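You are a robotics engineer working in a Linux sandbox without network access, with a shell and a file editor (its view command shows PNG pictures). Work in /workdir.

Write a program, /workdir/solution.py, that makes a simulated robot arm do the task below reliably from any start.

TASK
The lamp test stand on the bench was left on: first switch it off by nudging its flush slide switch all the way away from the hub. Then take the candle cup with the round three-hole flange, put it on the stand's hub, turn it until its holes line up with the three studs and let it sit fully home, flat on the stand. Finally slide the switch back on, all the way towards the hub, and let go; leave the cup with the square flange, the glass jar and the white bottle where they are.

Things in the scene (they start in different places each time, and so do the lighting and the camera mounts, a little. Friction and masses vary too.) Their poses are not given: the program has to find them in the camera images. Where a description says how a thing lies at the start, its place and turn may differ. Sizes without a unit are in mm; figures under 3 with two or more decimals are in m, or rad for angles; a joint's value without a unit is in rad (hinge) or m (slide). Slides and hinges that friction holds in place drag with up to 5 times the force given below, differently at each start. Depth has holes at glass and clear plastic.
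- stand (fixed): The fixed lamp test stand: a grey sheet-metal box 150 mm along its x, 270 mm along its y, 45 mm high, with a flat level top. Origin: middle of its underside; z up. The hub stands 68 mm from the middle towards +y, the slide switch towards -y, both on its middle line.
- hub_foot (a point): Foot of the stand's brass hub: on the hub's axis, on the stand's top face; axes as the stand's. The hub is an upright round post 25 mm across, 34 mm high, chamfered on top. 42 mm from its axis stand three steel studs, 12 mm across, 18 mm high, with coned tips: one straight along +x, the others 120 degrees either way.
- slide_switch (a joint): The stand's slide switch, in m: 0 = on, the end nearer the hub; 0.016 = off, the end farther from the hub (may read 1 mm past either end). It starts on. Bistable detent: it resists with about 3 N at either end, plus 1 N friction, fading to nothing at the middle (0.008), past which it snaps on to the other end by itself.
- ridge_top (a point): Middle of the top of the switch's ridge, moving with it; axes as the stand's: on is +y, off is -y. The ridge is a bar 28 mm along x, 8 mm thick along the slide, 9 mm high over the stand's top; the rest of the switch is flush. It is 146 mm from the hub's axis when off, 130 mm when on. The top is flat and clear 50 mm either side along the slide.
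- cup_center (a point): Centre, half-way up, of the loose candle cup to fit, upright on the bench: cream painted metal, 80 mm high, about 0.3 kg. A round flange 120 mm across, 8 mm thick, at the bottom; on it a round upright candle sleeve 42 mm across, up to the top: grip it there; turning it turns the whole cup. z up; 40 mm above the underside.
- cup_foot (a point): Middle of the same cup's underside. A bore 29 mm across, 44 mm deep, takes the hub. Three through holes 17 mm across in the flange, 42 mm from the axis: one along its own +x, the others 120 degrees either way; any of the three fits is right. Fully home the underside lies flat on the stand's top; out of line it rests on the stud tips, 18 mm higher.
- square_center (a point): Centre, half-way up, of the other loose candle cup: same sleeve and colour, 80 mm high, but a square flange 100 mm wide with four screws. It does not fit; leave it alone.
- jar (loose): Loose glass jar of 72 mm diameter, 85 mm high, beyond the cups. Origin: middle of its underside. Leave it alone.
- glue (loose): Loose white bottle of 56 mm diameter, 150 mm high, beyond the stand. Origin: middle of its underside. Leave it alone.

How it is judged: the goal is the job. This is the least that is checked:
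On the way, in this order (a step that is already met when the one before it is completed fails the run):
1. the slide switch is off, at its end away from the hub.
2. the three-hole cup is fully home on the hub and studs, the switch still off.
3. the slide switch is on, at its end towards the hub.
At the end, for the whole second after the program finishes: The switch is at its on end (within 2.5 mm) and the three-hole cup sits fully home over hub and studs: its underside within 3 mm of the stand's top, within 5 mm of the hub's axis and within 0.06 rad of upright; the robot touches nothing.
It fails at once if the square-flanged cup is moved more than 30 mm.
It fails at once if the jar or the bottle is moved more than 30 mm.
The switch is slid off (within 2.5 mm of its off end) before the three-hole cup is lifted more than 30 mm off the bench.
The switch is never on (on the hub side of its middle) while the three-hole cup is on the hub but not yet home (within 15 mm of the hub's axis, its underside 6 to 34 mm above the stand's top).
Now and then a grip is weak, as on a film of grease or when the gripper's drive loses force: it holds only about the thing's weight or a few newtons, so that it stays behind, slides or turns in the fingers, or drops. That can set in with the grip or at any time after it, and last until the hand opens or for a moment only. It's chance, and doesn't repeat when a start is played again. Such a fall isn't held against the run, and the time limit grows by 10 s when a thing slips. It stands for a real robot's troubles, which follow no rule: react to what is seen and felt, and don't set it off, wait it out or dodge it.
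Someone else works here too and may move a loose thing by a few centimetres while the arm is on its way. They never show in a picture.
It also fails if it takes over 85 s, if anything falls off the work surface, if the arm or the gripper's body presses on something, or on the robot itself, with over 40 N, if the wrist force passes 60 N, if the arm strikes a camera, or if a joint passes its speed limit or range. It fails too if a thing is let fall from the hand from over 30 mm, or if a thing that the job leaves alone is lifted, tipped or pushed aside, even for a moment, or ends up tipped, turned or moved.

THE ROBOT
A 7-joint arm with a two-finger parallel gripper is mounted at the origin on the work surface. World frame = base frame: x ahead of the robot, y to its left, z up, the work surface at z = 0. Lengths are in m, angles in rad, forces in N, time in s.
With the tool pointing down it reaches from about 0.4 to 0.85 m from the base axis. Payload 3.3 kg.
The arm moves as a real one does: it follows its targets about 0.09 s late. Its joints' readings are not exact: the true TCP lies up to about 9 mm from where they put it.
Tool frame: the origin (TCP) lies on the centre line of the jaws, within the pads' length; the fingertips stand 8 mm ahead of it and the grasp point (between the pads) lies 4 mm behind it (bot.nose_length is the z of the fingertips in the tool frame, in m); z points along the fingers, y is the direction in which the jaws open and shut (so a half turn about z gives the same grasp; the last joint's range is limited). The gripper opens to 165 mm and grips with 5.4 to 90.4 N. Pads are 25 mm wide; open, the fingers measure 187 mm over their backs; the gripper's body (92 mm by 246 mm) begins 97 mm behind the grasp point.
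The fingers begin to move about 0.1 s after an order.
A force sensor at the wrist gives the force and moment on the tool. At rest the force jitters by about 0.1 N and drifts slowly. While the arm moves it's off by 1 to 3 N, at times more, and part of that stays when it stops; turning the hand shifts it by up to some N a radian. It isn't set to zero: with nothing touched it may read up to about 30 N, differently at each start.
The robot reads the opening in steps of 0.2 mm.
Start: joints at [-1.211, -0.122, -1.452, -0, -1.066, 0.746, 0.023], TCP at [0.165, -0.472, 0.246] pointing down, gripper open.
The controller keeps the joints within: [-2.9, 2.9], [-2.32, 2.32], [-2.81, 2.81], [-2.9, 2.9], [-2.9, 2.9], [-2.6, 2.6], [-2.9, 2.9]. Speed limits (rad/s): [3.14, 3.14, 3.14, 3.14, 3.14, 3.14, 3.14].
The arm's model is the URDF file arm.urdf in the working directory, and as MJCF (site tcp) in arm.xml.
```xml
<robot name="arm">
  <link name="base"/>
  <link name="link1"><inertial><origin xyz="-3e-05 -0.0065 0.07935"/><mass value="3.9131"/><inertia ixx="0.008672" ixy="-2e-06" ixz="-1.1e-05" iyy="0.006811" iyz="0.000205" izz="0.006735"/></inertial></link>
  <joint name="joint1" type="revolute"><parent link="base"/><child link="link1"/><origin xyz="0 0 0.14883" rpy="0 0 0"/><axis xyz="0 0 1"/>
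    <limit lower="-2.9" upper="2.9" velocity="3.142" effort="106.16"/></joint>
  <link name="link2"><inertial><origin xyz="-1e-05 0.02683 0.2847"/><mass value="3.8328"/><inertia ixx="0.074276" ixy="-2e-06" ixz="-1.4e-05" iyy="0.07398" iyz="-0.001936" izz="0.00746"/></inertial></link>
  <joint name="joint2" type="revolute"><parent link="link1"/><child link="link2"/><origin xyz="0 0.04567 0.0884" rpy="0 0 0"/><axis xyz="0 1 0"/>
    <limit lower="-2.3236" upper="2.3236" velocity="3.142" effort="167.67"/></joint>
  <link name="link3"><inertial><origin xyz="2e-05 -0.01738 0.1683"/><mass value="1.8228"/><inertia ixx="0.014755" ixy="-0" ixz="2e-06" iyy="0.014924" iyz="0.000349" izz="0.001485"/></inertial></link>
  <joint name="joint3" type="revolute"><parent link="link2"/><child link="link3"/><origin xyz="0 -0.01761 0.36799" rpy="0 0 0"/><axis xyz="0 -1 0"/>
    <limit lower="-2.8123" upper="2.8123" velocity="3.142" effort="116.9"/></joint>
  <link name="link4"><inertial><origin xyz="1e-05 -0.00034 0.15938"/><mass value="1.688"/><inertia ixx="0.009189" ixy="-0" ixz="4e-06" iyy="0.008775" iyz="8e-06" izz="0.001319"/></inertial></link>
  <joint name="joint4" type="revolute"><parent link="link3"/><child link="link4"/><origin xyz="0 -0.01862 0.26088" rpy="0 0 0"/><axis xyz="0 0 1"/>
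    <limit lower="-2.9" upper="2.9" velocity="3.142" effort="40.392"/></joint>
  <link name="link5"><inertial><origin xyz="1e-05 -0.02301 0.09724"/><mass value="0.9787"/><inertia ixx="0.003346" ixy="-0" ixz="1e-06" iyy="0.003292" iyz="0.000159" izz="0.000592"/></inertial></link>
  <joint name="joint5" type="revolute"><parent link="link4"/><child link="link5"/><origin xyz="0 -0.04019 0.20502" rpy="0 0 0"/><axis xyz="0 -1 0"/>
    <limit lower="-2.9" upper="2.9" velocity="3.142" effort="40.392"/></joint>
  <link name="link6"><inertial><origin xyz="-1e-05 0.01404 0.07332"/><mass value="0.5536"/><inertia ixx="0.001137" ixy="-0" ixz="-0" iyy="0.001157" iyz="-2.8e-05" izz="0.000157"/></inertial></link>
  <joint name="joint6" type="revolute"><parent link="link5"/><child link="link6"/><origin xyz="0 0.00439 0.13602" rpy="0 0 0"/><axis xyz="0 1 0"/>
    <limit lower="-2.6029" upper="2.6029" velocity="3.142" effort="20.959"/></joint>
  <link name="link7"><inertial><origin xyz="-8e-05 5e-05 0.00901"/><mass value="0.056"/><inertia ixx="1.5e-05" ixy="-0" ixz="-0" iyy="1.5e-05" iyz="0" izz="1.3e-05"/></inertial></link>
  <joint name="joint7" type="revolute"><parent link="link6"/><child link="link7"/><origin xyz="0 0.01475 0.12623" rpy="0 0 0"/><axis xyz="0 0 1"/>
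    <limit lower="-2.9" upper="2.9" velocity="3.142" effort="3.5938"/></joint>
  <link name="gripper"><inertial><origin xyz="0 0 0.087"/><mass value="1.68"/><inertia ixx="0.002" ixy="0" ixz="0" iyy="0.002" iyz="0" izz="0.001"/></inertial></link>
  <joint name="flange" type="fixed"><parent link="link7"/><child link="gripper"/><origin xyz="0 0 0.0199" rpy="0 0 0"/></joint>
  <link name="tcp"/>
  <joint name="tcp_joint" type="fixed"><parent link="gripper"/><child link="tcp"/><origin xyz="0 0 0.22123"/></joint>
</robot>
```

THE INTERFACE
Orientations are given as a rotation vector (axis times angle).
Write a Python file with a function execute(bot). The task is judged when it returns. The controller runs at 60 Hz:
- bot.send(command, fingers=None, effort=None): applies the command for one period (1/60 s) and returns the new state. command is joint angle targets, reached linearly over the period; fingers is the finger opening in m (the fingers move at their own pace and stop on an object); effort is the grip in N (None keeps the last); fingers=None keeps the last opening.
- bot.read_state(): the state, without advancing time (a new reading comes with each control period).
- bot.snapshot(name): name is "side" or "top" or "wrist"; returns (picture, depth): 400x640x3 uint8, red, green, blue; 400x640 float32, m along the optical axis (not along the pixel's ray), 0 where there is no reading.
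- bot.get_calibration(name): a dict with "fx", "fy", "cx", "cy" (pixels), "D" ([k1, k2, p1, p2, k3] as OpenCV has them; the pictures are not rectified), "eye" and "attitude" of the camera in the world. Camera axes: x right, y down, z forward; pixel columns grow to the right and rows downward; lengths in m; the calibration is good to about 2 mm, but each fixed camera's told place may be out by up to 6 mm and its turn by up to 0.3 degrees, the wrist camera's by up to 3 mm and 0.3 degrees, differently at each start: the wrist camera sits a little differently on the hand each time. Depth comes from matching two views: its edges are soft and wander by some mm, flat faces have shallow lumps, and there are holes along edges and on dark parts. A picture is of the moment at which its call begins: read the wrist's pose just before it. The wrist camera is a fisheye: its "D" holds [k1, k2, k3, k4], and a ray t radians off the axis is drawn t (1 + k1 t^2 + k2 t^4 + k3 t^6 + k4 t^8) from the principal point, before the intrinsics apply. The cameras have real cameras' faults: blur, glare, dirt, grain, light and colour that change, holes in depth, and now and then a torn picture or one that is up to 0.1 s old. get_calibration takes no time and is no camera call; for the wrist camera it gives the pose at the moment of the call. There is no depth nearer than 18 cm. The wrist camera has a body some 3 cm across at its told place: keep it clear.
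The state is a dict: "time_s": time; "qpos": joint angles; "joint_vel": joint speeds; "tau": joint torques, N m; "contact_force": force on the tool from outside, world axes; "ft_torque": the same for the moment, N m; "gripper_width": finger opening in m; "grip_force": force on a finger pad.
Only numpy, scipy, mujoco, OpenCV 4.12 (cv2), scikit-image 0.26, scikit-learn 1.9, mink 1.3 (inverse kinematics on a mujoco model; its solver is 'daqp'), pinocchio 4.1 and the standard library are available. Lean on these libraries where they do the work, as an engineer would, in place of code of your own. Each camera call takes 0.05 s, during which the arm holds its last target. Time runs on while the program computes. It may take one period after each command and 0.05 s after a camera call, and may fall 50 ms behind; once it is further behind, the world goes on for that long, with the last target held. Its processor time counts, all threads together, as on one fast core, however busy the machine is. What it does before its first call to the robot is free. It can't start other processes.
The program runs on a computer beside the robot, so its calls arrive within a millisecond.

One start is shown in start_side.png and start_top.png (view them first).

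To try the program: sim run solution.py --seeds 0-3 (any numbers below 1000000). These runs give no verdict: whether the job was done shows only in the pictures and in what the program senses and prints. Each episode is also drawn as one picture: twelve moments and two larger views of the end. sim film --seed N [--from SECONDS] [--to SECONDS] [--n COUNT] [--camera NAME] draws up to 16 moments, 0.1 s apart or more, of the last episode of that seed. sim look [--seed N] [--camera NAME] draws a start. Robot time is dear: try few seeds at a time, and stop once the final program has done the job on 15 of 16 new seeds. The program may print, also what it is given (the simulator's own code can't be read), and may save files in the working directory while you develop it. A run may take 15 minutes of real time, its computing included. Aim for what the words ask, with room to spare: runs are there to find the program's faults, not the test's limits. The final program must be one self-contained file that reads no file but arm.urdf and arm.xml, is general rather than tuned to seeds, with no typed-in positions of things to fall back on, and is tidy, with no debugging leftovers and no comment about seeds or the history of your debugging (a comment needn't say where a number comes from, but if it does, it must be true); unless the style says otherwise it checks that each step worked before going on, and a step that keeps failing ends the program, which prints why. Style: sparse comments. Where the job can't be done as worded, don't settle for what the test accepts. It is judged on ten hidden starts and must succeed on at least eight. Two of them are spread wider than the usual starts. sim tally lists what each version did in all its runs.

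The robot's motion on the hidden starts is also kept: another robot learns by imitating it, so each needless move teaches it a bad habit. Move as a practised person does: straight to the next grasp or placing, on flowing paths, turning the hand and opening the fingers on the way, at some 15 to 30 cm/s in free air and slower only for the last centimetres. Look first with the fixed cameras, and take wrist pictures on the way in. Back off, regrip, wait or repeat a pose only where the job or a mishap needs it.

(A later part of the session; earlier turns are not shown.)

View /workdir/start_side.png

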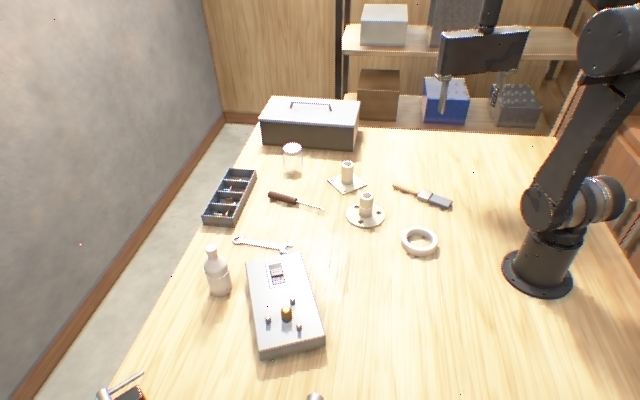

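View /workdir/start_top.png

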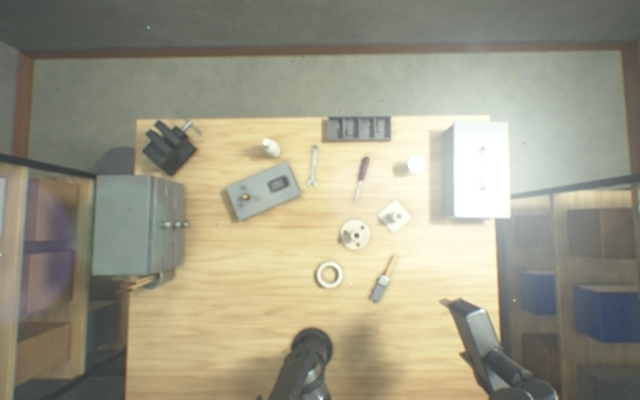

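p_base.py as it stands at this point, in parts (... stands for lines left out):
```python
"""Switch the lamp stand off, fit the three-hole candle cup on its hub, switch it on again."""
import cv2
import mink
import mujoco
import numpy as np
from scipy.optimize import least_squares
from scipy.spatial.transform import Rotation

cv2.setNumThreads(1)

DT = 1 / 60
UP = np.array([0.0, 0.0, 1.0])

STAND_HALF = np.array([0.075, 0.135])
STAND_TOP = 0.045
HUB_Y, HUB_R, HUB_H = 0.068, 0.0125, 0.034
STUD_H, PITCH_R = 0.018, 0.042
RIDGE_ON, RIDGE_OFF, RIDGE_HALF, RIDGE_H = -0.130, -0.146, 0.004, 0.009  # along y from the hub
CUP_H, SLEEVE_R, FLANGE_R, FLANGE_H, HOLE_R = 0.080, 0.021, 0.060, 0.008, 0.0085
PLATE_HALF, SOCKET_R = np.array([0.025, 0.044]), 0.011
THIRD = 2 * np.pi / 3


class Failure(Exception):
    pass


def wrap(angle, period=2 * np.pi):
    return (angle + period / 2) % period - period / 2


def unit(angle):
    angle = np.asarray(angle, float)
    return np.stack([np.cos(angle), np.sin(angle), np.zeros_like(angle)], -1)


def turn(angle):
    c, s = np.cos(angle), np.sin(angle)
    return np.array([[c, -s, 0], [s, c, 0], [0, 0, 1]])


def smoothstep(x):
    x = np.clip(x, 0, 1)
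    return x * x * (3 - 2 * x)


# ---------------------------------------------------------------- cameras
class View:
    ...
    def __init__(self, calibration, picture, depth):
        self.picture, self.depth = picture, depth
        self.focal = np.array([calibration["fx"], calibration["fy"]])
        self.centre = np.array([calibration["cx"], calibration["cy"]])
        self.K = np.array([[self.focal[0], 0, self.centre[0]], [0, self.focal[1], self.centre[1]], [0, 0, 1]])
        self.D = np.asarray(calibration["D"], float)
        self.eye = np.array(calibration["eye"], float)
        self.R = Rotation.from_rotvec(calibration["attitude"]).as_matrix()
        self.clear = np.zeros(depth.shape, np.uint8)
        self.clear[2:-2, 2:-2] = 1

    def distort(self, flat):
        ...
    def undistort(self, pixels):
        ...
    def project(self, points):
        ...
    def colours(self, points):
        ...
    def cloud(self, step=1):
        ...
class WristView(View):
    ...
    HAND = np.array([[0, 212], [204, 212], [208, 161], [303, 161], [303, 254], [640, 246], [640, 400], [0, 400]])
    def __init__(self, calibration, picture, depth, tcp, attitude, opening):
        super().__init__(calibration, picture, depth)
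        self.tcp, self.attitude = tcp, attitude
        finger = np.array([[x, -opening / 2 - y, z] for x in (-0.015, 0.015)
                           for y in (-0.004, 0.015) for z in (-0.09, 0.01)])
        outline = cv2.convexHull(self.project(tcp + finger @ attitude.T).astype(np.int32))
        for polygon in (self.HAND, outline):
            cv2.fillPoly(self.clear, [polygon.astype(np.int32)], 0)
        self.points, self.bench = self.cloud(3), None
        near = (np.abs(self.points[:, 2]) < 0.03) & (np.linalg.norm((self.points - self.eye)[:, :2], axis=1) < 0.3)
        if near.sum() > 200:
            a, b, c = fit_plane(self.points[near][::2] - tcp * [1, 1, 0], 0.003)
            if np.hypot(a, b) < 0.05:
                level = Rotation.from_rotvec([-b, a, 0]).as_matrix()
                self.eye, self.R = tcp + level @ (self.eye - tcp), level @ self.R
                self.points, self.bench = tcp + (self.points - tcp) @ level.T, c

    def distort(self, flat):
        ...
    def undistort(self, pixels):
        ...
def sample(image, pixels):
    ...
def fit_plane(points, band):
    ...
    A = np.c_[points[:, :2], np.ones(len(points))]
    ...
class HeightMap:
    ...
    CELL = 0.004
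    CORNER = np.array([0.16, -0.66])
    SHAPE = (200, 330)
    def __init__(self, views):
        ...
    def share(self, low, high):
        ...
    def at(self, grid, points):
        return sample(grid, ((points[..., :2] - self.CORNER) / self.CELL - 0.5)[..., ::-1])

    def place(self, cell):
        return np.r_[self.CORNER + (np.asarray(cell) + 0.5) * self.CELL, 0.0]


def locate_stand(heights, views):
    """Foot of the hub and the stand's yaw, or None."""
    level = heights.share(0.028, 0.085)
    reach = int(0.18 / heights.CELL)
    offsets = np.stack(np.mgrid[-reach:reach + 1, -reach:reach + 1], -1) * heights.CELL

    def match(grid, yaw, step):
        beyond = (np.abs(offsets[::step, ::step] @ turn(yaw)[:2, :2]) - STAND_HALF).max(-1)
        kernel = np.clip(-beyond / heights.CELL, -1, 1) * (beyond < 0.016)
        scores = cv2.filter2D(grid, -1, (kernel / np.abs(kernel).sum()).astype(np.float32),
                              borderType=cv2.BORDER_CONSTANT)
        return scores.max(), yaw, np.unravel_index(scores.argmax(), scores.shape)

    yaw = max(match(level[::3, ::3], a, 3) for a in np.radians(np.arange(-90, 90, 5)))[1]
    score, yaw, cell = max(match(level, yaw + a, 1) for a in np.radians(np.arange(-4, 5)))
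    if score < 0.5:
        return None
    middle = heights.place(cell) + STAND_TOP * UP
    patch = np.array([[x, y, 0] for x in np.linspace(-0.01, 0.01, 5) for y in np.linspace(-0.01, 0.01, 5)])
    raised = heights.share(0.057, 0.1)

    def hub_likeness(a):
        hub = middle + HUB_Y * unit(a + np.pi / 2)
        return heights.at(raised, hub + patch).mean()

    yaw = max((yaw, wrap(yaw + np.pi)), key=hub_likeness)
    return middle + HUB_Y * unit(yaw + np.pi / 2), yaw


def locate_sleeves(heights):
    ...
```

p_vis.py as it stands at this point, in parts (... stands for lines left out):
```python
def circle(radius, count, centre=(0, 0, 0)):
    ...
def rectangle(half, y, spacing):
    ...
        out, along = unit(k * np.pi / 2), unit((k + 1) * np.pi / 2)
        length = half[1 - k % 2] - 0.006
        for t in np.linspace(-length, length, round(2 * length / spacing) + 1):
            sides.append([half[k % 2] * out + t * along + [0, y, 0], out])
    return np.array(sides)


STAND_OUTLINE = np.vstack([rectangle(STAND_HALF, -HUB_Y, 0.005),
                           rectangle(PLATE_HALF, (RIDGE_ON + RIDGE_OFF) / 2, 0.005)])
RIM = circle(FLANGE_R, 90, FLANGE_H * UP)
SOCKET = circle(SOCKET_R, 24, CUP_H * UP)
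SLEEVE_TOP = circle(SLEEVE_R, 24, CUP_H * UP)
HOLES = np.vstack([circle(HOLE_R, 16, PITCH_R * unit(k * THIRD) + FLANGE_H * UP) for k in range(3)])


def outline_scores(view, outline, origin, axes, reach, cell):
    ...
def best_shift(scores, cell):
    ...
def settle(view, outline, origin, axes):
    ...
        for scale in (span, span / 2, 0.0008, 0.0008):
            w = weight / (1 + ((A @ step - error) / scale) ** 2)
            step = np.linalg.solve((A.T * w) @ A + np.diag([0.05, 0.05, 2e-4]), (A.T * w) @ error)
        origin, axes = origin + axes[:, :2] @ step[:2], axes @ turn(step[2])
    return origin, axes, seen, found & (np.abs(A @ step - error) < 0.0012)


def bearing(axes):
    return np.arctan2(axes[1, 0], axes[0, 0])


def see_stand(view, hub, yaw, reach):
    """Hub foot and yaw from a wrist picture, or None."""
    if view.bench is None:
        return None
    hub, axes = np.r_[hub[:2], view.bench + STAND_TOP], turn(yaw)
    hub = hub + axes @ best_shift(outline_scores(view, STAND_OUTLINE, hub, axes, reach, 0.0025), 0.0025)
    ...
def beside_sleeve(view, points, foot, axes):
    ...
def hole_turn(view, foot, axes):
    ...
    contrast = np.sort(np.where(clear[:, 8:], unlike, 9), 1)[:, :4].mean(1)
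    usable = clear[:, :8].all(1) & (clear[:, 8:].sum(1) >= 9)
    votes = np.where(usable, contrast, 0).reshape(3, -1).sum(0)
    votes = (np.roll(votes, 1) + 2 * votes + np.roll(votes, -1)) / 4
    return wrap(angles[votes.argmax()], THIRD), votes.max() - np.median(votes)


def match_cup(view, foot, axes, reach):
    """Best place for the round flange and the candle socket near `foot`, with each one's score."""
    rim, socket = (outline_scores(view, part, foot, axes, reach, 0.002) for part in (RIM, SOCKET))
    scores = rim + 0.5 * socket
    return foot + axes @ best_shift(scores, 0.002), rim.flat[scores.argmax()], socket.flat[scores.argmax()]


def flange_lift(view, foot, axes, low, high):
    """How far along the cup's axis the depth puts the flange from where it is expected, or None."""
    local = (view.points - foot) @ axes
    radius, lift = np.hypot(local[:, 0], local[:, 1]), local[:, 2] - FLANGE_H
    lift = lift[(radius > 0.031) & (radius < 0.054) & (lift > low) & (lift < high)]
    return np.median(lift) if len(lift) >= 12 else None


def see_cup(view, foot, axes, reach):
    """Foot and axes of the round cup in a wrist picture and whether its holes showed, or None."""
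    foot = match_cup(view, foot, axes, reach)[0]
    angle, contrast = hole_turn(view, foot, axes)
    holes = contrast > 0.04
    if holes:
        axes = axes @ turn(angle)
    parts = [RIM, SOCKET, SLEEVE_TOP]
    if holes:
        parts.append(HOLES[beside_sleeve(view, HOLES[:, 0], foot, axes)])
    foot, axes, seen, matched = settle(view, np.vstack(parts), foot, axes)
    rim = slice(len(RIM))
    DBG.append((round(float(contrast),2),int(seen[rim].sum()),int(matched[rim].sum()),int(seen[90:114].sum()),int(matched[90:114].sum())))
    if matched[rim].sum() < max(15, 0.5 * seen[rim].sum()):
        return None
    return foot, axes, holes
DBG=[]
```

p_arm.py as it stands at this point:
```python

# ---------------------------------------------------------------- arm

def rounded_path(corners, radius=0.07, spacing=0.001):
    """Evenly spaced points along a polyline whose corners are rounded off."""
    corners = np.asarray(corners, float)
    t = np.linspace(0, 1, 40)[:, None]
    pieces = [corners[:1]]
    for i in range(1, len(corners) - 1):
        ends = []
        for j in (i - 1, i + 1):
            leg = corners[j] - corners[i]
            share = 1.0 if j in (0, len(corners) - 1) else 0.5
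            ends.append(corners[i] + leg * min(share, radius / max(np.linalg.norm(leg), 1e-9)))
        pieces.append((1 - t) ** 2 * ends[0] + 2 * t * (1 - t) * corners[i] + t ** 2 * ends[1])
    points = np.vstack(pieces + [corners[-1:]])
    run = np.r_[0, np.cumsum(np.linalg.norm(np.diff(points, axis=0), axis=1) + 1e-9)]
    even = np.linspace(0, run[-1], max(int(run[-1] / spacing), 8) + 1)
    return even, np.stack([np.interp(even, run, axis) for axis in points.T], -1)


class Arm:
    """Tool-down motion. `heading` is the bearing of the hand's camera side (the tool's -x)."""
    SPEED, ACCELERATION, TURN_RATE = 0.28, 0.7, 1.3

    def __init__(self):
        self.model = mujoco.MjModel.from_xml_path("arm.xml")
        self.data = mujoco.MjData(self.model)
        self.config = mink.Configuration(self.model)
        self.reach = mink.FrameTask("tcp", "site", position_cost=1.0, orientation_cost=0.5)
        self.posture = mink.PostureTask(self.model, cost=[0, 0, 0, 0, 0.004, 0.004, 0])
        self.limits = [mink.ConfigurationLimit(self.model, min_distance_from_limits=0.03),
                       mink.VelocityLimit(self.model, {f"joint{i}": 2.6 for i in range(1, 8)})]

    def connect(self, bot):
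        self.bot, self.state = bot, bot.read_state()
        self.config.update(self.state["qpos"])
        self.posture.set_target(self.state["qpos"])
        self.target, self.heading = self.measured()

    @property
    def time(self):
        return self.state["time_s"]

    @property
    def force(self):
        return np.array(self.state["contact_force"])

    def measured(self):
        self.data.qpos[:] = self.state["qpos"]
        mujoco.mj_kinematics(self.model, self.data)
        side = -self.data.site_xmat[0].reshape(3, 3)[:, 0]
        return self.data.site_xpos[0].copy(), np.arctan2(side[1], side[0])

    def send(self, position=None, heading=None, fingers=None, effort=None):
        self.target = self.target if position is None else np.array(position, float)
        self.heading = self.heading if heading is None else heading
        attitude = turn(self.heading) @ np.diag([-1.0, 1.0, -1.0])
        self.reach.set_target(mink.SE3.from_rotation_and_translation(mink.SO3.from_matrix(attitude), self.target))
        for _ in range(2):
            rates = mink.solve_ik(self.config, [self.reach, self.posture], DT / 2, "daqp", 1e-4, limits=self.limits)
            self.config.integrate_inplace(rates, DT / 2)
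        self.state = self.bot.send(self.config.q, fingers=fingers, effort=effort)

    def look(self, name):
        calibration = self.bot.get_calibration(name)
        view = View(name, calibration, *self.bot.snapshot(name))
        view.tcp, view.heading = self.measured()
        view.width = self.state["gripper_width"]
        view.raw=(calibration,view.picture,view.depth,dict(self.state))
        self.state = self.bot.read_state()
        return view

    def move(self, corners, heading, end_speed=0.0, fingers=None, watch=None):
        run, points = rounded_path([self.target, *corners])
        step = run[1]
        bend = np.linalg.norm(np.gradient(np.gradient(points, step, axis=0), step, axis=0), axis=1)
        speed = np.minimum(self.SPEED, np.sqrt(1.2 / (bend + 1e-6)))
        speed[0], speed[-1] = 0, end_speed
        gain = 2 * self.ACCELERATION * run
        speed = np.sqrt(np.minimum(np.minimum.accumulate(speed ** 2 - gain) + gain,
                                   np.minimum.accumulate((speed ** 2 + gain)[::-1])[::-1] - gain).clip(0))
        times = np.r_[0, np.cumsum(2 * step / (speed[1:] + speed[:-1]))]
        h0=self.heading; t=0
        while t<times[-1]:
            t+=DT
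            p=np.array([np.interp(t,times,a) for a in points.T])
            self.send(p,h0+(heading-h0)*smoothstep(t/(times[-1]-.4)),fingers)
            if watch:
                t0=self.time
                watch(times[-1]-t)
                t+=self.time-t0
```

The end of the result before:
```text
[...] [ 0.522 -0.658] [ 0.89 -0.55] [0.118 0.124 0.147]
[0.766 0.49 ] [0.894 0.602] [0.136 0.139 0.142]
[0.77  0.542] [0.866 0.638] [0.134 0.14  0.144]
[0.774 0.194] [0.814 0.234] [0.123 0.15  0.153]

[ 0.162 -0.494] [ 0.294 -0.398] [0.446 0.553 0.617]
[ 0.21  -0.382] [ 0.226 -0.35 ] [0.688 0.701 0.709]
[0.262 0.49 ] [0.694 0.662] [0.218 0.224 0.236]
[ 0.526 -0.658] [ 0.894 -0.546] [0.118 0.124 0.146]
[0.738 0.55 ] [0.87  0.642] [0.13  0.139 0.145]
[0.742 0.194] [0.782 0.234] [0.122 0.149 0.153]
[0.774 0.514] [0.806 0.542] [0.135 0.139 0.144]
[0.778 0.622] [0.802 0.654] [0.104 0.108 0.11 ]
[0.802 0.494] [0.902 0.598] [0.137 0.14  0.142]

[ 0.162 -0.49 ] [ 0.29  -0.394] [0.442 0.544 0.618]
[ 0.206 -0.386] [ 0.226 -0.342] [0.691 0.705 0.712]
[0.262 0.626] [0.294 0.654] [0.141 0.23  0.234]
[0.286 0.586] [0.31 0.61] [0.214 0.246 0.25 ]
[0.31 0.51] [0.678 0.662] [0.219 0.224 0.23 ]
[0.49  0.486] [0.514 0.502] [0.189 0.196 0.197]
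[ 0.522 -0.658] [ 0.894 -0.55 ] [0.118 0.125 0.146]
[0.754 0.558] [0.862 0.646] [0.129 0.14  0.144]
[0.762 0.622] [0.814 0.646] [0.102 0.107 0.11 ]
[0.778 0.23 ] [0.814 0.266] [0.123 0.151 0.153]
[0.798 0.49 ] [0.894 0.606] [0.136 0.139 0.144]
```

```bash
cd /workdir; python - <<'E'
b=open('p_base.py').read(); v=open('p_vis.py').read()
b=b.replace("from scipy.optimize import least_squares\n","")
b=b.replace("HUB_Y, HUB_R, HUB_H = 0.068, 0.0125, 0.034","HUB_Y, HUB_H = 0.068, 0.034")
b=b.replace("RIDGE_ON, RIDGE_OFF, RIDGE_HALF, RIDGE_H = -0.130, -0.146, 0.004, 0.009","RIDGE_ON, RIDGE_OFF, RIDGE_HALF = -0.130, -0.146, 0.004")
b=b.replace("np.array([0.025, 0.044])","np.array([0.0245, 0.043])")
b=b.replace('''THIRD = 2 * np.pi / 3
''','''THIRD = 2 * np.pi / 3

PAD_HALF = 0.0125
BODY_HALF = np.array([0.046, 0.123])
GRIP_H, GRIP_FORCE, OPEN = 0.046, 45.0, 0.095  # GRIP_H: the TCP's height over the cup's underside
CARRY_H = 0.13
HOLE_BEARING = -np.pi / 4  # from the hand's heading: a hole held there shows in the wrist picture
''')
b=b.replace('''class Failure(Exception):
    pass
''','''class Failure(Exception):
    """The job can't be finished."""


class Mishap(Exception):
    """The cup has to be found and gripped afresh."""
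''')
b=b.replace('''def smoothstep''','''def bearing(axes):
    return np.arctan2(axes[1, 0], axes[0, 0])


def lean(axis):
    """The rotation vector that tips the vertical on to `axis`."""
    hinge = np.cross(UP, axis)
    return hinge / np.sinc(np.arccos(np.clip(axis[2], -1, 1)) / np.pi)


def flat_distance(a, b):
    return np.linalg.norm((a - b)[..., :2], axis=-1)


def smoothstep''')
b=b.replace("(np.linalg.norm((self.points - self.eye)[:, :2], axis=1) < 0.3)","(flat_distance(self.points, self.eye) < 0.3)")
b=b.replace("self.tcp, self.attitude = tcp, attitude","self.tcp, self.heading = tcp, bearing(-attitude)")
b=b.replace("return np.r_[self.CORNER + (np.asarray(cell) + 0.5) * self.CELL, 0.0]","return np.insert(self.CORNER + (np.asarray(cell) + 0.5) * self.CELL, 2, 0.0, axis=-1)")
b=b.replace("def locate_stand(heights, views):","def locate_stand(heights):")
b=b.replace("self.clear[2:-2, 2:-2] = 1\n","self.clear[2:-2, 2:-2] = 1\n")
v=v.replace('''def bearing(axes):
    return np.arctan2(axes[1, 0], axes[0, 0])


''','')
v=v.replace('''STAND_OUTLINE = np.vstack([rectangle(STAND_HALF, -HUB_Y, 0.005),
                           rectangle(PLATE_HALF, (RIDGE_ON + RIDGE_OFF) / 2, 0.005)])''','''STAND_OUTLINE = np.vstack([rectangle(STAND_HALF - 0.0015, -HUB_Y, 0.004),  # the top shows a little inside the sides
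                           rectangle(PLATE_HALF, (RIDGE_ON + RIDGE_OFF) / 2, 0.004)])''')
v=v[:v.index('def match_cup')]+'''def match_cup(view, foot, axes, reach):
    """Best place near `foot` for the round flange with the candle socket over it, and its score."""
    rim, socket = (outline_scores(view, part, foot, axes, reach, 0.002) for part in (RIM, SOCKET))
    scores = rim + 0.5 * np.minimum(socket, rim)
    return foot + axes @ best_shift(scores, 0.002), scores.max()


def flange_lift(view, foot, axes, low, high):
    """How far along the cup's axis the depth puts the flange from where it is expected, or None."""
    local = (view.points - foot) @ axes
    radius, lift = np.hypot(local[:, 0], local[:, 1]), local[:, 2] - FLANGE_H
    lift = lift[(radius > 0.031) & (radius < 0.054) & (lift > low) & (lift < high)]
    return np.median(lift) if len(lift) >= 12 else None


def see_cup(view, foot, axes, reach):
    """Foot and axes of the round cup in a wrist picture, or None. Its turn is kept unless a hole shows."""
    foot = match_cup(view, foot, axes, reach)[0]
    angle, contrast = hole_turn(view, foot, axes)
    parts, turned = [RIM, SOCKET, SLEEVE_TOP], axes
    holes = contrast > (0.12 if abs(angle) < 0.15 else 0.35)
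    if holes:
        turned = axes @ turn(angle)
        parts.append(HOLES[beside_sleeve(view, HOLES[:, 0], foot, turned)])
    foot, turned, seen, _ = settle(view, np.vstack(parts), foot, turned)
    seen = seen[:len(RIM)]
    if seen.sum() < 15 or outline_scores(view, RIM[seen], foot, turned, 0.0015, 0.0015).max() < 0.3:
        return None
    return foot, turned if holes else axes


def leaning_planes(points, count=3):
    """(point, upward normal) of the largest moderately tilted flat patches among the points."""
    rng = np.random.default_rng(0)
    for _ in range(count):
        if len(points) < 40:
            return
        a, b, c = points[rng.integers(len(points), size=(3, 300))]
        normals = np.cross(b - a, c - a)
        normals /= np.linalg.norm(normals, axis=1, keepdims=True) + 1e-12
        on_plane = (np.abs(normals @ points.T - (normals * a).sum(1, keepdims=True)) < 0.0015)
        patch = on_plane[(on_plane.sum(1) * (np.abs(normals[:, 2]) > 0.75)).argmax()]
        middle = points[patch].mean(0)
        normal = np.linalg.svd(points[patch] - middle, full_matrices=False)[2][-1]
        if abs(normal[2]) > 0.75:
            yield middle, normal * np.sign(normal[2])
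        points = points[~patch]


def search_cup(view, near, hub, yaw):
    """The round cup wherever it has come to rest around `near`: on the bench, on the stand or leaning."""
    if view.bench is None:
        return None
    height = view.points[:, 2] - view.bench
    over_stand = (np.abs(((view.points - hub) @ turn(yaw))[:, :2] + [0, HUB_Y]) < STAND_HALF + 0.004).all(1)
    loose = (height > np.where(over_stand, STAND_TOP, 0) + 0.004) & (flat_distance(view.points, near) < 0.15)
    guesses = [(np.r_[near[:2], view.bench + level], np.eye(3)) for level in (0, STAND_TOP)]
    for middle, normal in leaning_planes(view.points[loose]):
        guesses.append((middle - FLANGE_H * normal, Rotation.from_rotvec(lean(normal)).as_matrix()))
    matches = [(*match_cup(view, foot, axes, 0.1), axes) for foot, axes in guesses]
    for foot, _, axes in sorted(matches, key=lambda match: -match[1]):
        cup = see_cup(view, foot, axes, 0.006)
        lift = cup and flange_lift(view, *cup, -0.05, 0.05)
        if lift is not None and abs(lift) < 0.002:
            return cup
    return None
'''
arm='''

# ---------------------------------------------------------------- arm

def rounded_path(corners, radii):
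    """Arc lengths and points, 1 mm apart, along a polyline whose inner corners are rounded off."""
    corners = np.asarray(corners, float)
    t = np.linspace(0, 1, 40)[:, None]
    pieces = [corners[:1]]
    for i, radius in enumerate(radii, 1):
        ends = []
        for j in (i - 1, i + 1):
            leg = corners[j] - corners[i]
            share = 1.0 if j in (0, len(corners) - 1) else radius / (radius + radii[j - 1])
            ends.append(corners[i] + leg * min(share, radius / max(np.linalg.norm(leg), 1e-9)))
        pieces.append((1 - t) ** 2 * ends[0] + 2 * t * (1 - t) * corners[i] + t ** 2 * ends[1])
    points = np.vstack(pieces + [corners[-1:]])
    run = np.r_[0, np.cumsum(np.linalg.norm(np.diff(points, axis=0), axis=1) + 1e-7)]
    even = np.linspace(0, run[-1], max(int(run[-1] / 0.001), 8) + 1)
    return even, np.stack([np.interp(even, run, axis) for axis in points.T], -1)


class Arm:
    """Tool-down motion. A pose is x, y, z, heading (the bearing of the hand's camera side), lean about x and y."""
    SPEED, ACCELERATION, SWERVE, TURN_RATE = 0.28, 0.65, 1.0, 1.3

    def __init__(self):
        self.model = mujoco.MjModel.from_xml_path("arm.xml")
        self.data = mujoco.MjData(self.model)
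        self.config = mink.Configuration(self.model)
        self.reach = mink.FrameTask("tcp", "site", position_cost=1.0, orientation_cost=0.5)
        self.posture = mink.PostureTask(self.model, cost=[0, 0, 0, 0, 0.004, 0.004, 0])
        self.limits = [mink.ConfigurationLimit(self.model, min_distance_from_limits=0.03),
                       mink.VelocityLimit(self.model, {f"joint{i}": 2.2 for i in range(1, 8)})]

    def connect(self, bot):
        self.bot, self.state = bot, bot.read_state()
        self.config.update(self.state["qpos"])
        self.posture.set_target(self.state["qpos"])
        position, attitude = self.tool()
        self.pose, self.step = np.r_[position, bearing(-attitude), 0, 0], np.zeros(6)
        self.fingers = self.effort = None
        self.forces, self.trail = deque(maxlen=8), deque(maxlen=5)
        self.skipped = 0

    def tool(self):
        self.data.qpos[:] = self.state["qpos"]
        mujoco.mj_kinematics(self.model, self.data)
        return self.data.site_xpos[0].copy(), self.data.site_xmat[0].reshape(3, 3).copy()

    @property
    def position(self):
        return self.tool()[0]

    @property
    def force(self):
        return np.array(self.state["contact_force"])

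    @property
    def usual_force(self):
        return np.median(self.forces, axis=0)

    @property
    def velocity(self):
        return (self.trail[-1] - self.trail[0]) / (DT * (len(self.trail) - 1))

    def frame(self, heading):
        return Rotation.from_rotvec([*self.pose[4:], 0]).as_matrix() @ turn(heading)

    def send(self, pose, periods=1):
        self.step, self.pose = (pose - self.pose) / periods, np.array(pose, float)
        attitude = mink.SO3.from_matrix(self.frame(pose[3]) @ np.diag([-1.0, 1.0, -1.0]))
        self.reach.set_target(mink.SE3.from_rotation_and_translation(attitude, self.pose[:3]))
        span = periods * DT / 2
        for _ in range(2):
            rates = mink.solve_ik(self.config, [self.reach, self.posture], span, "daqp", 1e-5, limits=self.limits)
            self.config.integrate_inplace(rates, span)
        self.state = self.bot.send(self.config.q, fingers=self.fingers, effort=self.effort)
        self.forces.append(self.force)
        self.trail.append(self.position)

    def wait(self, seconds):
        for _ in range(round(seconds / DT)):
            self.send(self.pose)

    def brake(self):
        step = self.step
        periods = int(np.linalg.norm(step[:3]) / DT ** 2 / 1.5) + 2
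        for share in np.linspace(1, 0, periods)[1:]:
            self.send(self.pose + share * step)

    def relax(self):
        """Stop pressing: take the target back to where the hand is."""
        start, end = self.pose, np.r_[self.position, self.pose[3:]]
        for share in np.linspace(0, 1, 5)[1:]:
            self.send(start + share * (end - start))
        self.step = np.zeros(6)

    def snapshot(self, name):
        shot = (self.bot.get_calibration(name), *self.bot.snapshot(name))
        self.state = self.bot.read_state()
        return shot

    def look(self):
        """A wrist picture. In motion the target is first set to the middle of the three periods it is held for."""
        pose, step = self.pose, self.step
        if step.any():
            self.send(pose + 2.5 * step, 2.5)
            self.pose, self.skipped = pose + 4 * step, 4
        hand = (*self.tool(), self.state["gripper_width"])
        return WristView(*self.snapshot("wrist"), *hand)

    def reachable(self, heading, position):
        """The heading within the last joint's range."""
        azimuth = np.arctan2(position[1], position[0])
        return azimuth + np.clip(wrap(heading - azimuth), -2.8, 2.8)

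    def glide(self, corners, radii=(), heading=None, tilt=(0, 0), crawl=(0, 0.04), ready=0.0):
        """Follow a rounded path, yielding the distance gone and to go after each period.

        The last `crawl[0]` metres are taken at the speed `crawl[1]`. The caller may set `self.shift`
        (x, y, z, heading) to move the path; turning and shifting are over `ready` metres before its end.
        """
        start = self.pose
        swing = np.r_[start[3] if heading is None else heading, tilt] - start[3:]
        run, points = rounded_path([start[:3], *corners], radii)
        bend = np.linalg.norm(np.gradient(np.gradient(points, run[1], axis=0), run[1], axis=0), axis=1)
        free = max(run[-1] - ready, run[-1] / 2)
        cruise = min(self.SPEED, free * self.TURN_RATE / max(np.abs(swing).max(), 1e-6))
        speed = np.minimum(cruise, np.sqrt(self.SWERVE / (bend + 1e-6)))
        speed = np.where(run[-1] - run < crawl[0], np.minimum(speed, crawl[1]), speed)
        speed[[0, -1]] = 0
        gain = 2 * self.ACCELERATION * run
        speed = np.sqrt(np.minimum(np.minimum.accumulate(speed ** 2 - gain) + gain,
                                   np.minimum.accumulate((speed ** 2 + gain)[::-1])[::-1] - gain).clip(0))
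        times = np.r_[0, np.cumsum(2 * run[1] / (speed[1:] + speed[:-1]))]
        ready_time = np.interp(free, run, times)

        self.shift, self.skipped = np.zeros(4), 0
        eased, clock, pace = np.zeros((3, 4)), 0.0, 1.0
        smoothing = np.linspace(0, 0.08, 6)
        while True:
            periods, self.skipped = 1 + self.skipped, 0
            for _ in range(periods):
                eased += 0.24 * (np.vstack([self.shift, eased[:2]]) - eased)
                owed = np.linalg.norm((self.shift - eased[2]) * [1, 1, 1, PITCH_R])
                needed = 0.11 * np.log(max(owed, 0.002) / 0.002)
                wanted = np.clip((ready_time - clock - 0.08) / needed, 0, 1) if needed else 1.0
                pace += 0.15 * (wanted - pace)
                clock += pace * DT
            gone = np.interp(clock - smoothing, times, run).mean()
            position = [np.interp(gone, run, axis) for axis in points.T]
            self.send(np.r_[position, start[3:] + swing * smoothstep(clock / ready_time)] + np.r_[eased[2], 0, 0])
            yield gone, run[-1] - gone
            if clock >= times[-1] + smoothing[-1] and not needed:
                self.step = np.zeros(6)
                return

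    def move(self, *args, **kwargs):
        for _ in self.glide(*args, **kwargs):
            pass


def due(marks, distance):
    """True once for each mark (in falling order) that the distance drops below."""
    passed = [mark for mark in marks if distance < mark]
    del marks[:len(passed)]
    return bool(passed)
'''
job='''

# ---------------------------------------------------------------- the job

class Job:
    """Places are kept as the arm's own readings put them, once the wrist camera has seen them."""

    def __init__(self, bot):
        self.arm = Arm()
        self.arm.connect(bot)
        self.nose = bot.nose_length
        self.levels = []

    def run(self):
        self.survey()
        self.slide_switch(RIDGE_ON, RIDGE_OFF)
        for attempt in range(6):
            try:
                if attempt:
                    self.recover()
                if not (attempt and self.is_home()):
                    self.pick()
                    self.fit()
                self.slide_switch(RIDGE_OFF, RIDGE_ON)
                break
            except Mishap as mishap:
                print(f"{self.arm.state['time_s']:.1f} s: {mishap}")
        else:
            raise Failure("the cup could not be fitted in six tries")
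        self.arm.move([self.arm.pose[:3] + 0.07 * UP - 0.012 * unit(self.yaw + np.pi / 2)])

    # ---- seeing

    def survey(self):
        views = []
        for _ in range(4):
            views += [View(*self.arm.snapshot(name)) for name in ("top", "side")]
            heights = HeightMap(views)
            stand, cup = locate_stand(heights), self.round_cup(views, locate_sleeves(heights))
            if stand and cup:
                break
        else:
            raise Failure(f"the fixed cameras don't show the {'round cup' if stand else 'stand'}")
        (self.hub, self.yaw), (self.foot, self.axes) = stand, cup
        self.surveyed_hub, self.parking = self.hub, None
        self.tall = heights.place(np.argwhere(heights.share(0.17, 0.4) > 0.3))

    @staticmethod
    def round_cup(views, sleeves):
        candidates = []
        for foot in sleeves:
            score, holes = 0.0, 0j
            for view in views:
                place, outline = match_cup(view, foot, np.eye(3), 0.016)
                angle, contrast = hole_turn(view, place, np.eye(3))
                score += outline / len(views)
                holes += min(contrast, 1) * np.exp(3j * angle) / len(views)
            candidates.append((score + abs(holes), foot, turn(np.angle(holes) / 3)))
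        best = max(candidates, key=lambda candidate: candidate[0], default=[0])
        return best[1:] if best[0] > 0.55 else None

    def note_stand(self, view, reach):
        stand = see_stand(view, self.hub, self.yaw, reach)
        if stand and flat_distance(stand[0], self.hub) < reach and abs(wrap(stand[1] - self.yaw)) < 0.07:
            self.hub, self.yaw = np.r_[stand[0][:2], self.hub[2]], stand[1]
        if view.bench is not None:
            self.levels.append(view.bench)
            self.hub = np.r_[self.hub[:2], np.median(self.levels[-3:]) + STAND_TOP]

    def note_grip(self, view):
        """Update how the cup sits in the hand, and its place; returns how far it has slid down."""
        frame = self.arm.frame(view.heading)
        foot, axes = view.tcp + frame @ self.hold, frame @ turn(self.hold_turn)
        lift = flange_lift(view, foot, axes, -0.045, 0.03) or 0.0
        foot = foot + lift * axes[:, 2]
        self.foot, self.axes = see_cup(view, foot, axes, 0.012) or (foot, axes)
        self.hold, self.hold_turn = (self.foot - view.tcp) @ frame, bearing(frame.T @ self.axes)
        return -lift

    def is_home(self):
        return flat_distance(self.foot, self.hub) < 0.006 and self.foot[2] - self.hub[2] < 0.0025

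    def on_hub(self):
        return flat_distance(self.foot, self.hub) < 0.006 and self.foot[2] - self.hub[2] < HUB_H - 0.006

    # ---- switch

    def slide_switch(self, start, end):
        for attempt in range(4):
            if self.push_ridge(start, end, skim=0.0022 - 0.0015 * attempt):
                return
            print(f"{self.arm.state['time_s']:.1f} s: the switch's end stop was not felt where it should be")
        raise Failure("the switch would not slide to its end")

    def push_ridge(self, start, end, skim):
        """Sweep the shut fingertips along the stand's top until the switch is felt to stop at `end`."""
        arm = self.arm
        sign = np.sign(end - start)
        along, planned = unit(self.yaw + np.pi / 2), self.hub
        push = sign * along

        def touching(ridge):
            return self.hub + ridge * along - (RIDGE_HALF + PAD_HALF) * push + (self.nose + skim) * UP

        run_up, overrun = 0.02, 0.016
        stroke = run_up + abs(end - start) + overrun
        landing = touching(start) - run_up * push
        over, here = np.r_[landing[:2], self.hub[2] + 0.125], arm.pose[:3]
        corners, radii = [over, landing, landing + stroke * push], [0.06, 0.012]
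        leaving_cup = self.on_hub() and flat_distance(here, self.hub) < 0.03
        if here[2] < over[2] - 0.02:
            corners, radii = [np.r_[here[:2], over[2] + 0.015]] + corners, [0.04] + radii
        marks = [] if self.levels else [stroke + 0.22, stroke + 0.14, stroke + 0.075]
        check = [-0.03] if leaving_cup else []
        heading = arm.reachable(self.yaw + np.pi / 2, landing)
        rest, give = None, 0.0
        for gone, to_go in arm.glide(corners, radii, heading, crawl=(stroke - 0.008, 0.04), ready=stroke + 0.015):
            if not leaving_cup or flat_distance(arm.pose[:3], self.hub) > 0.04:
                arm.fingers = 0.0
            if due(check, -gone):
                self.check_seated(arm.look())
            if due(marks, to_go):
                self.note_stand(arm.look(), 0.035)
            if to_go < stroke + 0.02:
                rest = arm.usual_force if rest is None else rest
                load = arm.force - rest
                give += 0.0002 * (load[2] > 7 and -load @ push < 7)
                short = (touching(end) - arm.position) @ push
                stalled = abs(arm.velocity @ push) < 0.006
                if (short < 0.005 and stalled and -load @ push > 10) or np.linalg.norm(load) > 28:
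                    break
            arm.shift[:3] = self.hub - planned + give * UP
        else:
            return False
        arm.relax()
        stop = arm.position
        if sign < 0:
            self.note_stand(arm.look(), 0.02)
        self.leave = -0.004 * push
        return abs((touching(end) - stop) @ push) < 0.005

    def check_seated(self, view):
        if view.bench is not None:
            gap = flange_lift(view, np.r_[self.hub[:2], view.bench + STAND_TOP], np.eye(3), 0.004 - FLANGE_H, 0.04)
            if gap is not None and gap > 0.0025:
                self.arm.brake()
                raise Mishap("the cup did not stay home when let go")

    # ---- cup

    def pick(self):
        """Go to the sleeve, looking on the way, and grip it."""
        arm = self.arm
        here = arm.pose[:3]
        if self.parking is None:
            self.foot = self.foot + self.hub - self.surveyed_hub
            self.parking, preferred = self.foot, self.yaw - HOLE_BEARING - 0.45
        else:
            preferred = arm.pose[3]
        planned, axis = self.foot, self.axes[:, 2]
        tilt = lean(axis) if axis[2] < 0.998 else np.zeros(3)

        def facing_hole(near):
            upright = Rotation.from_rotvec(-lean(axis)).as_matrix() @ self.axes
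            return near + wrap(bearing(upright) - HOLE_BEARING - near, THIRD)

        heading = arm.reachable(facing_hole(preferred), planned)
        grasp = planned + GRIP_H * axis
        over = planned + (CUP_H + 0.09) * axis
        corners, radii = [over, grasp], [0.05]
        if flat_distance(here, planned) < 0.012 and here[2] < over[2]:
            corners, radii = [grasp], []
        elif here[2] < over[2] - 0.04:
            corners, radii = [np.r_[here[:2], over[2] - 0.02] + self.leave] + corners, [0.05] + radii
        self.leave = np.zeros(3)
        marks = [0.21, 0.14, 0.095] if radii else []
        seen, rest = not radii, None
        for gone, to_go in arm.glide(corners, radii, heading, tilt[:2], crawl=(0.045, 0.13), ready=0.05):
            if gone > 0.025:
                arm.fingers = OPEN
            if due(marks, to_go):
                view = arm.look()
                on_bench = self.foot[2] < 0.02 and not tilt.any() and view.bench is not None
                guess = np.r_[self.foot[:2], view.bench] if on_bench else self.foot
                cup = see_cup(view, guess, self.axes, 0.06)
                if cup:
                    self.foot, self.axes, seen = np.r_[cup[0][:2], self.foot[2]], cup[1], True
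                    arm.shift[:] = *(self.foot - planned), arm.reachable(facing_hole(heading), planned) - heading
                elif not marks:
                    arm.brake()
                    raise Mishap("the cup is not where it was seen")
            if to_go < 0.055:
                rest = arm.usual_force if rest is None else rest
                if np.linalg.norm(arm.force - rest) > 16:
                    arm.relax()
                    raise Mishap("the fingers struck something on the way down")
        self.grip()

    def grip(self):
        arm = self.arm
        for _ in range(3):
            arm.fingers, arm.effort = 0.0, GRIP_FORCE
            firm = 0
            for _ in range(45):
                arm.send(arm.pose)
                firm = firm + 1 if arm.state["grip_force"] > 0.7 * GRIP_FORCE else 0
                if firm == 3:
                    break
            if abs(arm.state["gripper_width"] - 2 * SLEEVE_R) > 0.005:
                raise Mishap("the fingers did not close on the sleeve")
            if firm:
                break
            print(f"{arm.state['time_s']:.1f} s: the grip is weak, gripping again")
            self.let_go()
        frame = arm.frame(arm.pose[3])
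        self.hold = (self.foot - arm.position) @ frame * [1, 0, 1]
        self.hold_turn = bearing(frame.T @ self.axes)
        self.note_grip(arm.look())

    def let_go(self):
        arm = self.arm
        arm.fingers = 0.075
        for _ in range(40):
            arm.send(arm.pose)
            if arm.state["gripper_width"] > 2 * SLEEVE_R + 0.01:
                return
        raise Failure("the fingers would not open")

    def check_held(self):
        arm = self.arm
        if arm.state["gripper_width"] < 2 * SLEEVE_R - 0.006:
            self.foot = np.r_[arm.position[:2], 0.0]
            arm.brake()
            raise Mishap("the cup slipped out of the fingers")

    def fitting_heading(self, near):
        return near + wrap(self.yaw - self.hold_turn - near, THIRD)

    def seated_pose(self, near):
        """TCP position and heading that put the held cup home."""
        heading = self.fitting_heading(near)
        return np.r_[self.hub - turn(heading) @ self.hold, heading]

    def roomy_heading(self):
        """Of the headings that line the holes up, the handiest that keeps the gripper's body off tall things."""
        def cost(heading):
            beyond = (np.abs(((self.tall - self.hub) @ turn(heading))[:, :2]) - BODY_HALF).max(1).min(initial=1)
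            out_of_range = abs(self.arm.reachable(heading, self.hub) - heading) > 1e-6
            return abs(heading - usual) + 10 * (beyond < 0.005) + 100 * out_of_range

        usual = self.arm.reachable(self.yaw - HOLE_BEARING, self.hub)
        return min((self.fitting_heading(usual) + k * THIRD for k in (-1, 0, 1)), key=cost)

    def fit(self):
        if not self.on_hub():
            self.carry()
        self.seat()
        self.let_go()

    def carry(self):
        """Lift the cup, turn it on the way and lower it over the hub until it stops."""
        arm = self.arm
        here, base = arm.pose[:3], self.foot[2]
        planned = self.seated_pose(self.roomy_heading())
        height = max(planned[2] - STAND_TOP + CARRY_H, here[2] + 0.05)
        press = 0.008
        above_hub = HUB_H + press
        corners = [np.r_[here[:2], height], np.r_[planned[:2], height], planned[:3] - press * UP]
        lifted, marks = [-0.04], [above_hub + 0.11, above_hub + 0.014]
        rest = None
        for gone, to_go in arm.glide(corners, [0.06, 0.035], planned[3], crawl=(above_hub + 0.012, 0.04),
                                     ready=above_hub + 0.002):
            self.check_held()
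            if gone < 0.05 and arm.state["grip_force"] < 0.5 * GRIP_FORCE:
                self.put_back(base, "the grip went weak")
            if due(lifted, -gone) and self.note_grip(arm.look()) > 0.006:
                self.put_back(base, "the cup slid in the fingers")
            if due(marks, to_go):
                view = arm.look()
                self.note_grip(view)
                if not marks:
                    self.note_stand(view, 0.01)
                arm.shift[:] = self.seated_pose(planned[3]) - planned
            if to_go < above_hub + 0.006:
                rest = arm.usual_force if rest is None else rest
                if self.pressing(rest):
                    break

    def pressing(self, rest):
        load = self.arm.force - rest
        return (load[2] > 12 and self.arm.velocity[2] > -0.01) or np.linalg.norm(load) > 25

    def lower(self, corners, radii=(), heading=None):
        arm = self.arm
        rest = None
        for _ in arm.glide(corners, radii, heading, arm.pose[4:] if heading is None else (0, 0), crawl=(1, 0.04)):
            self.check_held()
            if arm.step[2] < 0:
                rest = arm.usual_force if rest is None else rest
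                if self.pressing(rest):
                    break

    def put_back(self, base, why):
        arm = self.arm
        arm.brake()
        arm.wait(0.1)
        self.note_grip(arm.look())
        self.check_held()
        self.lower([arm.pose[:3] - (self.foot[2] - base + 0.002) * UP])
        arm.relax()
        self.foot = np.r_[self.foot[:2], base]
        raise Mishap(why)

    def seat(self):
        """Look at how the cup sits and mend what keeps it up, until it is home."""
        arm = self.arm
        on_top = on_studs = 0
        for _ in range(12):
            arm.relax()
            view = arm.look()
            self.check_held()
            self.note_grip(view)
            self.note_stand(view, 0.01)
            gap = self.foot[2] - self.hub[2]
            if gap < 0.004 and flat_distance(self.foot, self.hub) < 0.008:
                return
            print(f"{arm.state['time_s']:.1f} s: the cup stopped {1000 * gap:.0f} mm short of home")
            goal = self.seated_pose(arm.pose[3])
            if self.on_hub():
                on_studs += 1
                if on_studs > 3 or self.hold[2] > -0.024:
                    raise Mishap("the cup won't go down in this grip")
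                if on_studs > 1 and gap > STUD_H - 0.005:
                    self.twist()
                    goal = np.r_[arm.pose[:2], goal[2], arm.pose[3]]
                clear = min(gap, STUD_H) + 0.003
            else:
                goal[:3] += 0.004 * (on_top > 0) * unit(2.4 * on_top)
                on_top += 1
                clear = max(gap, HUB_H) + 0.004
            rise = np.r_[arm.pose[:2], goal[2] + clear]
            arm.move([rise, np.r_[goal[:2], rise[2]]], [0.003], arm.reachable(goal[3], self.hub), crawl=(1, 0.06))
            self.lower([goal[:3] - 0.008 * UP])
        raise Failure("the cup would not go on to the hub")

    def twist(self):
        """Turn the cup, pressed lightly on the stud tips, until it sinks."""
        arm = self.arm
        arm.move([arm.pose[:3] + 0.004 * UP])
        rest, top = arm.usual_force, arm.pose[2] - 0.004
        way = np.sign(np.arctan2(self.hub[1], self.hub[0]) - arm.pose[3]) or 1.0
        for step in np.r_[np.zeros(15), np.full(25, -0.008), np.full(290, 0.008)]:
            sink = np.clip((6 - (arm.force - rest)[2]) * 0.0001, -0.0005, 0.0005)
            arm.send(arm.pose + [0, 0, -sink, way * step, 0, 0])
            self.check_held()
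            if arm.position[2] < top - 0.003:
                break
        arm.relax()

    def recover(self):
        """Open the hand and find the cup again; push the switch once more if the cup may have hit it."""
        self.let_go()
        self.find_cup()
        ridge = self.hub + RIDGE_OFF * unit(self.yaw + np.pi / 2)
        if flat_distance(self.foot, ridge) < FLANGE_R + 0.03 and self.foot[2] > 0.02:
            self.pick()
            self.park()
            self.slide_switch(RIDGE_ON, RIDGE_OFF)

    def find_cup(self):
        arm = self.arm
        near, heading = self.foot, arm.pose[3]
        for side in (None, 0.0, -1.3, 1.3):
            if side is not None:
                vantage = np.r_[near[:2], 0.21] - 0.1 * unit(heading - 0.5 + side)
                arm.move([np.r_[arm.pose[:2], 0.21], vantage], [0.04])
                arm.wait(0.1)
            cup = search_cup(arm.look(), near, self.hub, self.yaw)
            if cup:
                self.foot, self.axes = cup
                return
        raise Failure("the cup can't be found standing anywhere near where it was lost")

    def park(self):
        arm = self.arm
        goal = self.parking - turn(arm.pose[3]) @ self.hold
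        height = max(goal[2] + CARRY_H, arm.pose[2] + 0.05)
        corners = [np.r_[arm.pose[:2], height], np.r_[goal[:2], height], goal + 0.03 * UP]
        for _ in arm.glide(corners, [0.05, 0.04], ready=0.05):
            self.check_held()
        self.lower([goal - 0.006 * UP])
        arm.relax()
        self.note_grip(arm.look())
        self.let_go()


def execute(bot):
    try:
        Job(bot).run()
    except Failure as failure:
        print(f"stopped: {failure}")
'''
b=b.replace('import cv2\n','from collections import deque\n\nimport cv2\n',1)
open('solution.py','w').write(b+v+arm+job)
E
cat > dev_tail.py <<'E'


# ---- development logging
import pickle as _pk, os as _os
np.set_printoptions(precision=1,suppress=True,linewidth=200)
def _hook(job):
    pass
def execute(bot):
    job=Job(bot); arm=job.arm; log=[]; pics=[]; G=globals(); out=[]
    s0=arm.send; n0=arm.snapshot
    def T(): return '%.2f'%arm.state['time_s']
    def send(*a,**k):
        s0(*a,**k); log.append(np.r_[arm.state['time_s'],arm.pose[:4],arm.trail[-1],arm.force,arm.state['gripper_width'],arm.state['grip_force'],arm.state['qpos']])
    def snap(name):
        st=dict(arm.state); r=n0(name); pics.append((name,(*r,st))); return r
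    arm.send=send; arm.snapshot=snap
    def wrapm(name,f):
        m=getattr(job,name)
        def g(*a,**k):
            r=m(*a,**k); out.append(f'{T()} #{len(pics)-1} {name} {f(r)}'); return r
        setattr(job,name,g)
    D=lambda a:'%.1f'%np.degrees(a)
    wrapm('survey',lambda r:f'{job.hub*1e3} {D(job.yaw)} cup {job.foot*1e3} {D(bearing(job.axes))}')
    wrapm('note_stand',lambda r:f'{job.hub*1e3} {D(job.yaw)}')
    wrapm('note_grip',lambda r:f'slid {r*1e3:.1f} hold {job.hold*1e3} {D(wrap(job.hold_turn,THIRD))} rel {(job.foot-job.hub)*1e3} {D(wrap(bearing(job.axes)-job.yaw,THIRD))}')
    wrapm('push_ridge',lambda r:f'{r} {(arm.position-job.hub)@turn(job.yaw)*1e3}')
    wrapm('find_cup',lambda r:f'{job.foot*1e3} {job.axes[:,2]*100}')
    sc=G['see_cup']
    def see(v,f,a,reach):
        r=sc(v,f,a,reach)
        if reach>.02 or (not r and reach>.01): out.append(f'{T()} #{len(pics)-1} see_cup '+(f'{r[0]*1e3} {D(bearing(r[1]))}' if r else 'NONE'))
        return r
    G['see_cup']=see
    ss=G['see_stand']
    def sst(*a):
        r=ss(*a)
        if not r: out.append('  stand NONE')
        return r
    G['see_stand']=sst
    _hook(job)
    try: job.run(); print('DONE',T())
    except Failure as f: print('stopped',f)
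    finally:
        G['see_cup']=sc;G['see_stand']=ss
        name='d/s_%d_%d.pk'%tuple(job.surveyed_hub[:2]*1e3) if hasattr(job,'hub') else 'd/s_fail.pk'
        print('\n'.join(out)); print(name)
        _pk.dump(dict(log=np.array(log),pics=pics,out=out),open(name,'wb'))
E
cat solution.py dev_tail.py > dev.py; sim run dev.py --seeds 0-1
```

```text
seed 0: ran (16.87 s, 0.17 s of it while the program computed)
  peaks (forces smoothed over 0.04 s; joint_speed as a share of its limit): {'wrist_N': 20.88, 'joint_speed': 0.34}
  printed:
    DONE 15.57
    0.10 #1 survey [554.7 303.6  45. ] -25.0 cup [ 478. -122.    0.] -40.5
    2.90 #2 note_stand [555.3 308.1  51. ] -24.9
    3.20 #3 note_stand [556.5 308.6  51.1] -25.2
    3.48 #4 note_stand [556.3 308.3  51.2] -25.1
    4.83 #5 note_stand [557.6 307.8  51.5] -25.4
    4.83 #5 push_ridge True [   0.3 -127.6   10.4]
    6.25 #6 see_cup [ 481.8 -116.1    6.1] -42.5
    6.50 #7 see_cup [ 481.7 -117.4    6.1] -42.2
    6.73 #8 see_cup [ 481.9 -117.9    6.2] -42.2
    7.83 #9 note_grip slid 0.4 hold [  1.    0.3 -46.5] -43.7 rel [ -74.5 -425.3  -45.4] -15.4
    8.30 #10 note_grip slid 0.1 hold [  0.8   0.6 -46.7] -43.8 rel [ -77.4 -424.3  -18.3] -14.9
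    9.90 #11 note_grip slid -0.4 hold [  1.    0.4 -46.2] -44.0 rel [-14.5 -84.7  87. ] -3.5
    10.42 #12 note_grip slid 0.1 hold [  1.1   0.1 -46.3] -43.4 rel [-0.1  1.3 55.5] 0.3
      stand NONE
    10.42 #12 note_stand [557.6 307.8  51.5] -25.4
    11.77 #13 note_grip slid -0.0 hold [  1.    0.2 -46.3] -43.4 rel [-1.5  1.6  0.4] 0.0
      stand NONE
    11.77 #13 note_stand [557.6 307.8  51.7] -25.4
    14.82 #14 push_ridge True [  -0.7 -144.6    9.9]
    d/s_554_303.pk
seed 1: ran (17.99 s, 0.14 s of it while the program computed)
  peaks (forces smoothed over 0.04 s; joint_speed as a share of its limit): {'wrist_N': 19.24, 'joint_speed': 0.38}
  printed:
    DONE 16.69
    0.10 #1 survey [595.4 268.6  45. ] 23.0 cup [ 582. -314.    0.] 57.0
    2.99 #2 note_stand [595.  270.9  51.8] 23.5
    3.27 #3 note_stand [596.  270.9  51.9] 23.0
    3.56 #4 note_stand [596.3 270.3  52. ] 22.7
    4.91 #5 note_stand [598.  269.6  52.1] 22.6
    4.91 #5 push_ridge True [   1.1 -127.9   10.4]
    6.89 #6 see_cup [ 586.4 -307.5    7. ] 57.5
    7.14 #7 see_cup [ 587.  -308.1    7.1] 57.2
    7.38 #8 see_cup [ 588.  -308.1    7.1] 56.7
    8.47 #9 note_grip slid 0.2 hold [  1.1   3.6 -46.3] -44.9 rel [  -7.5 -574.8  -45.2] 34.2
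    8.94 #10 note_grip slid 0.4 hold [  0.7   3.6 -46.8] -44.6 rel [ -11.4 -572.7  -20. ] 37.1
    11.06 #11 note_grip slid -0.5 hold [  1.2   3.8 -46.2] -44.8 rel [ -2.4 -83.1  87.2] -12.6
    11.57 #12 note_grip slid 0.1 hold [  1.3   3.8 -46.3] -44.8 rel [-0.2  1.4 55.3] -1.8
    11.57 #12 note_stand [595.6 274.5  52.1] 22.6
    13.03 #13 note_grip slid -0.4 hold [  1.1   3.5 -45.9] -45.0 rel [ 0.8 -0.7  0. ] -0.2
    13.03 #13 note_stand [595.5 274.3  52.1] 22.8
    15.94 #14 push_ridge True [   0.2 -150.    10.6]
    d/s_595_268.pk
seed 0 drawn, picture: /workdir/pics/film_10_0.png
seed 1 drawn, picture: /workdir/pics/film_10_1.png
2 run
```

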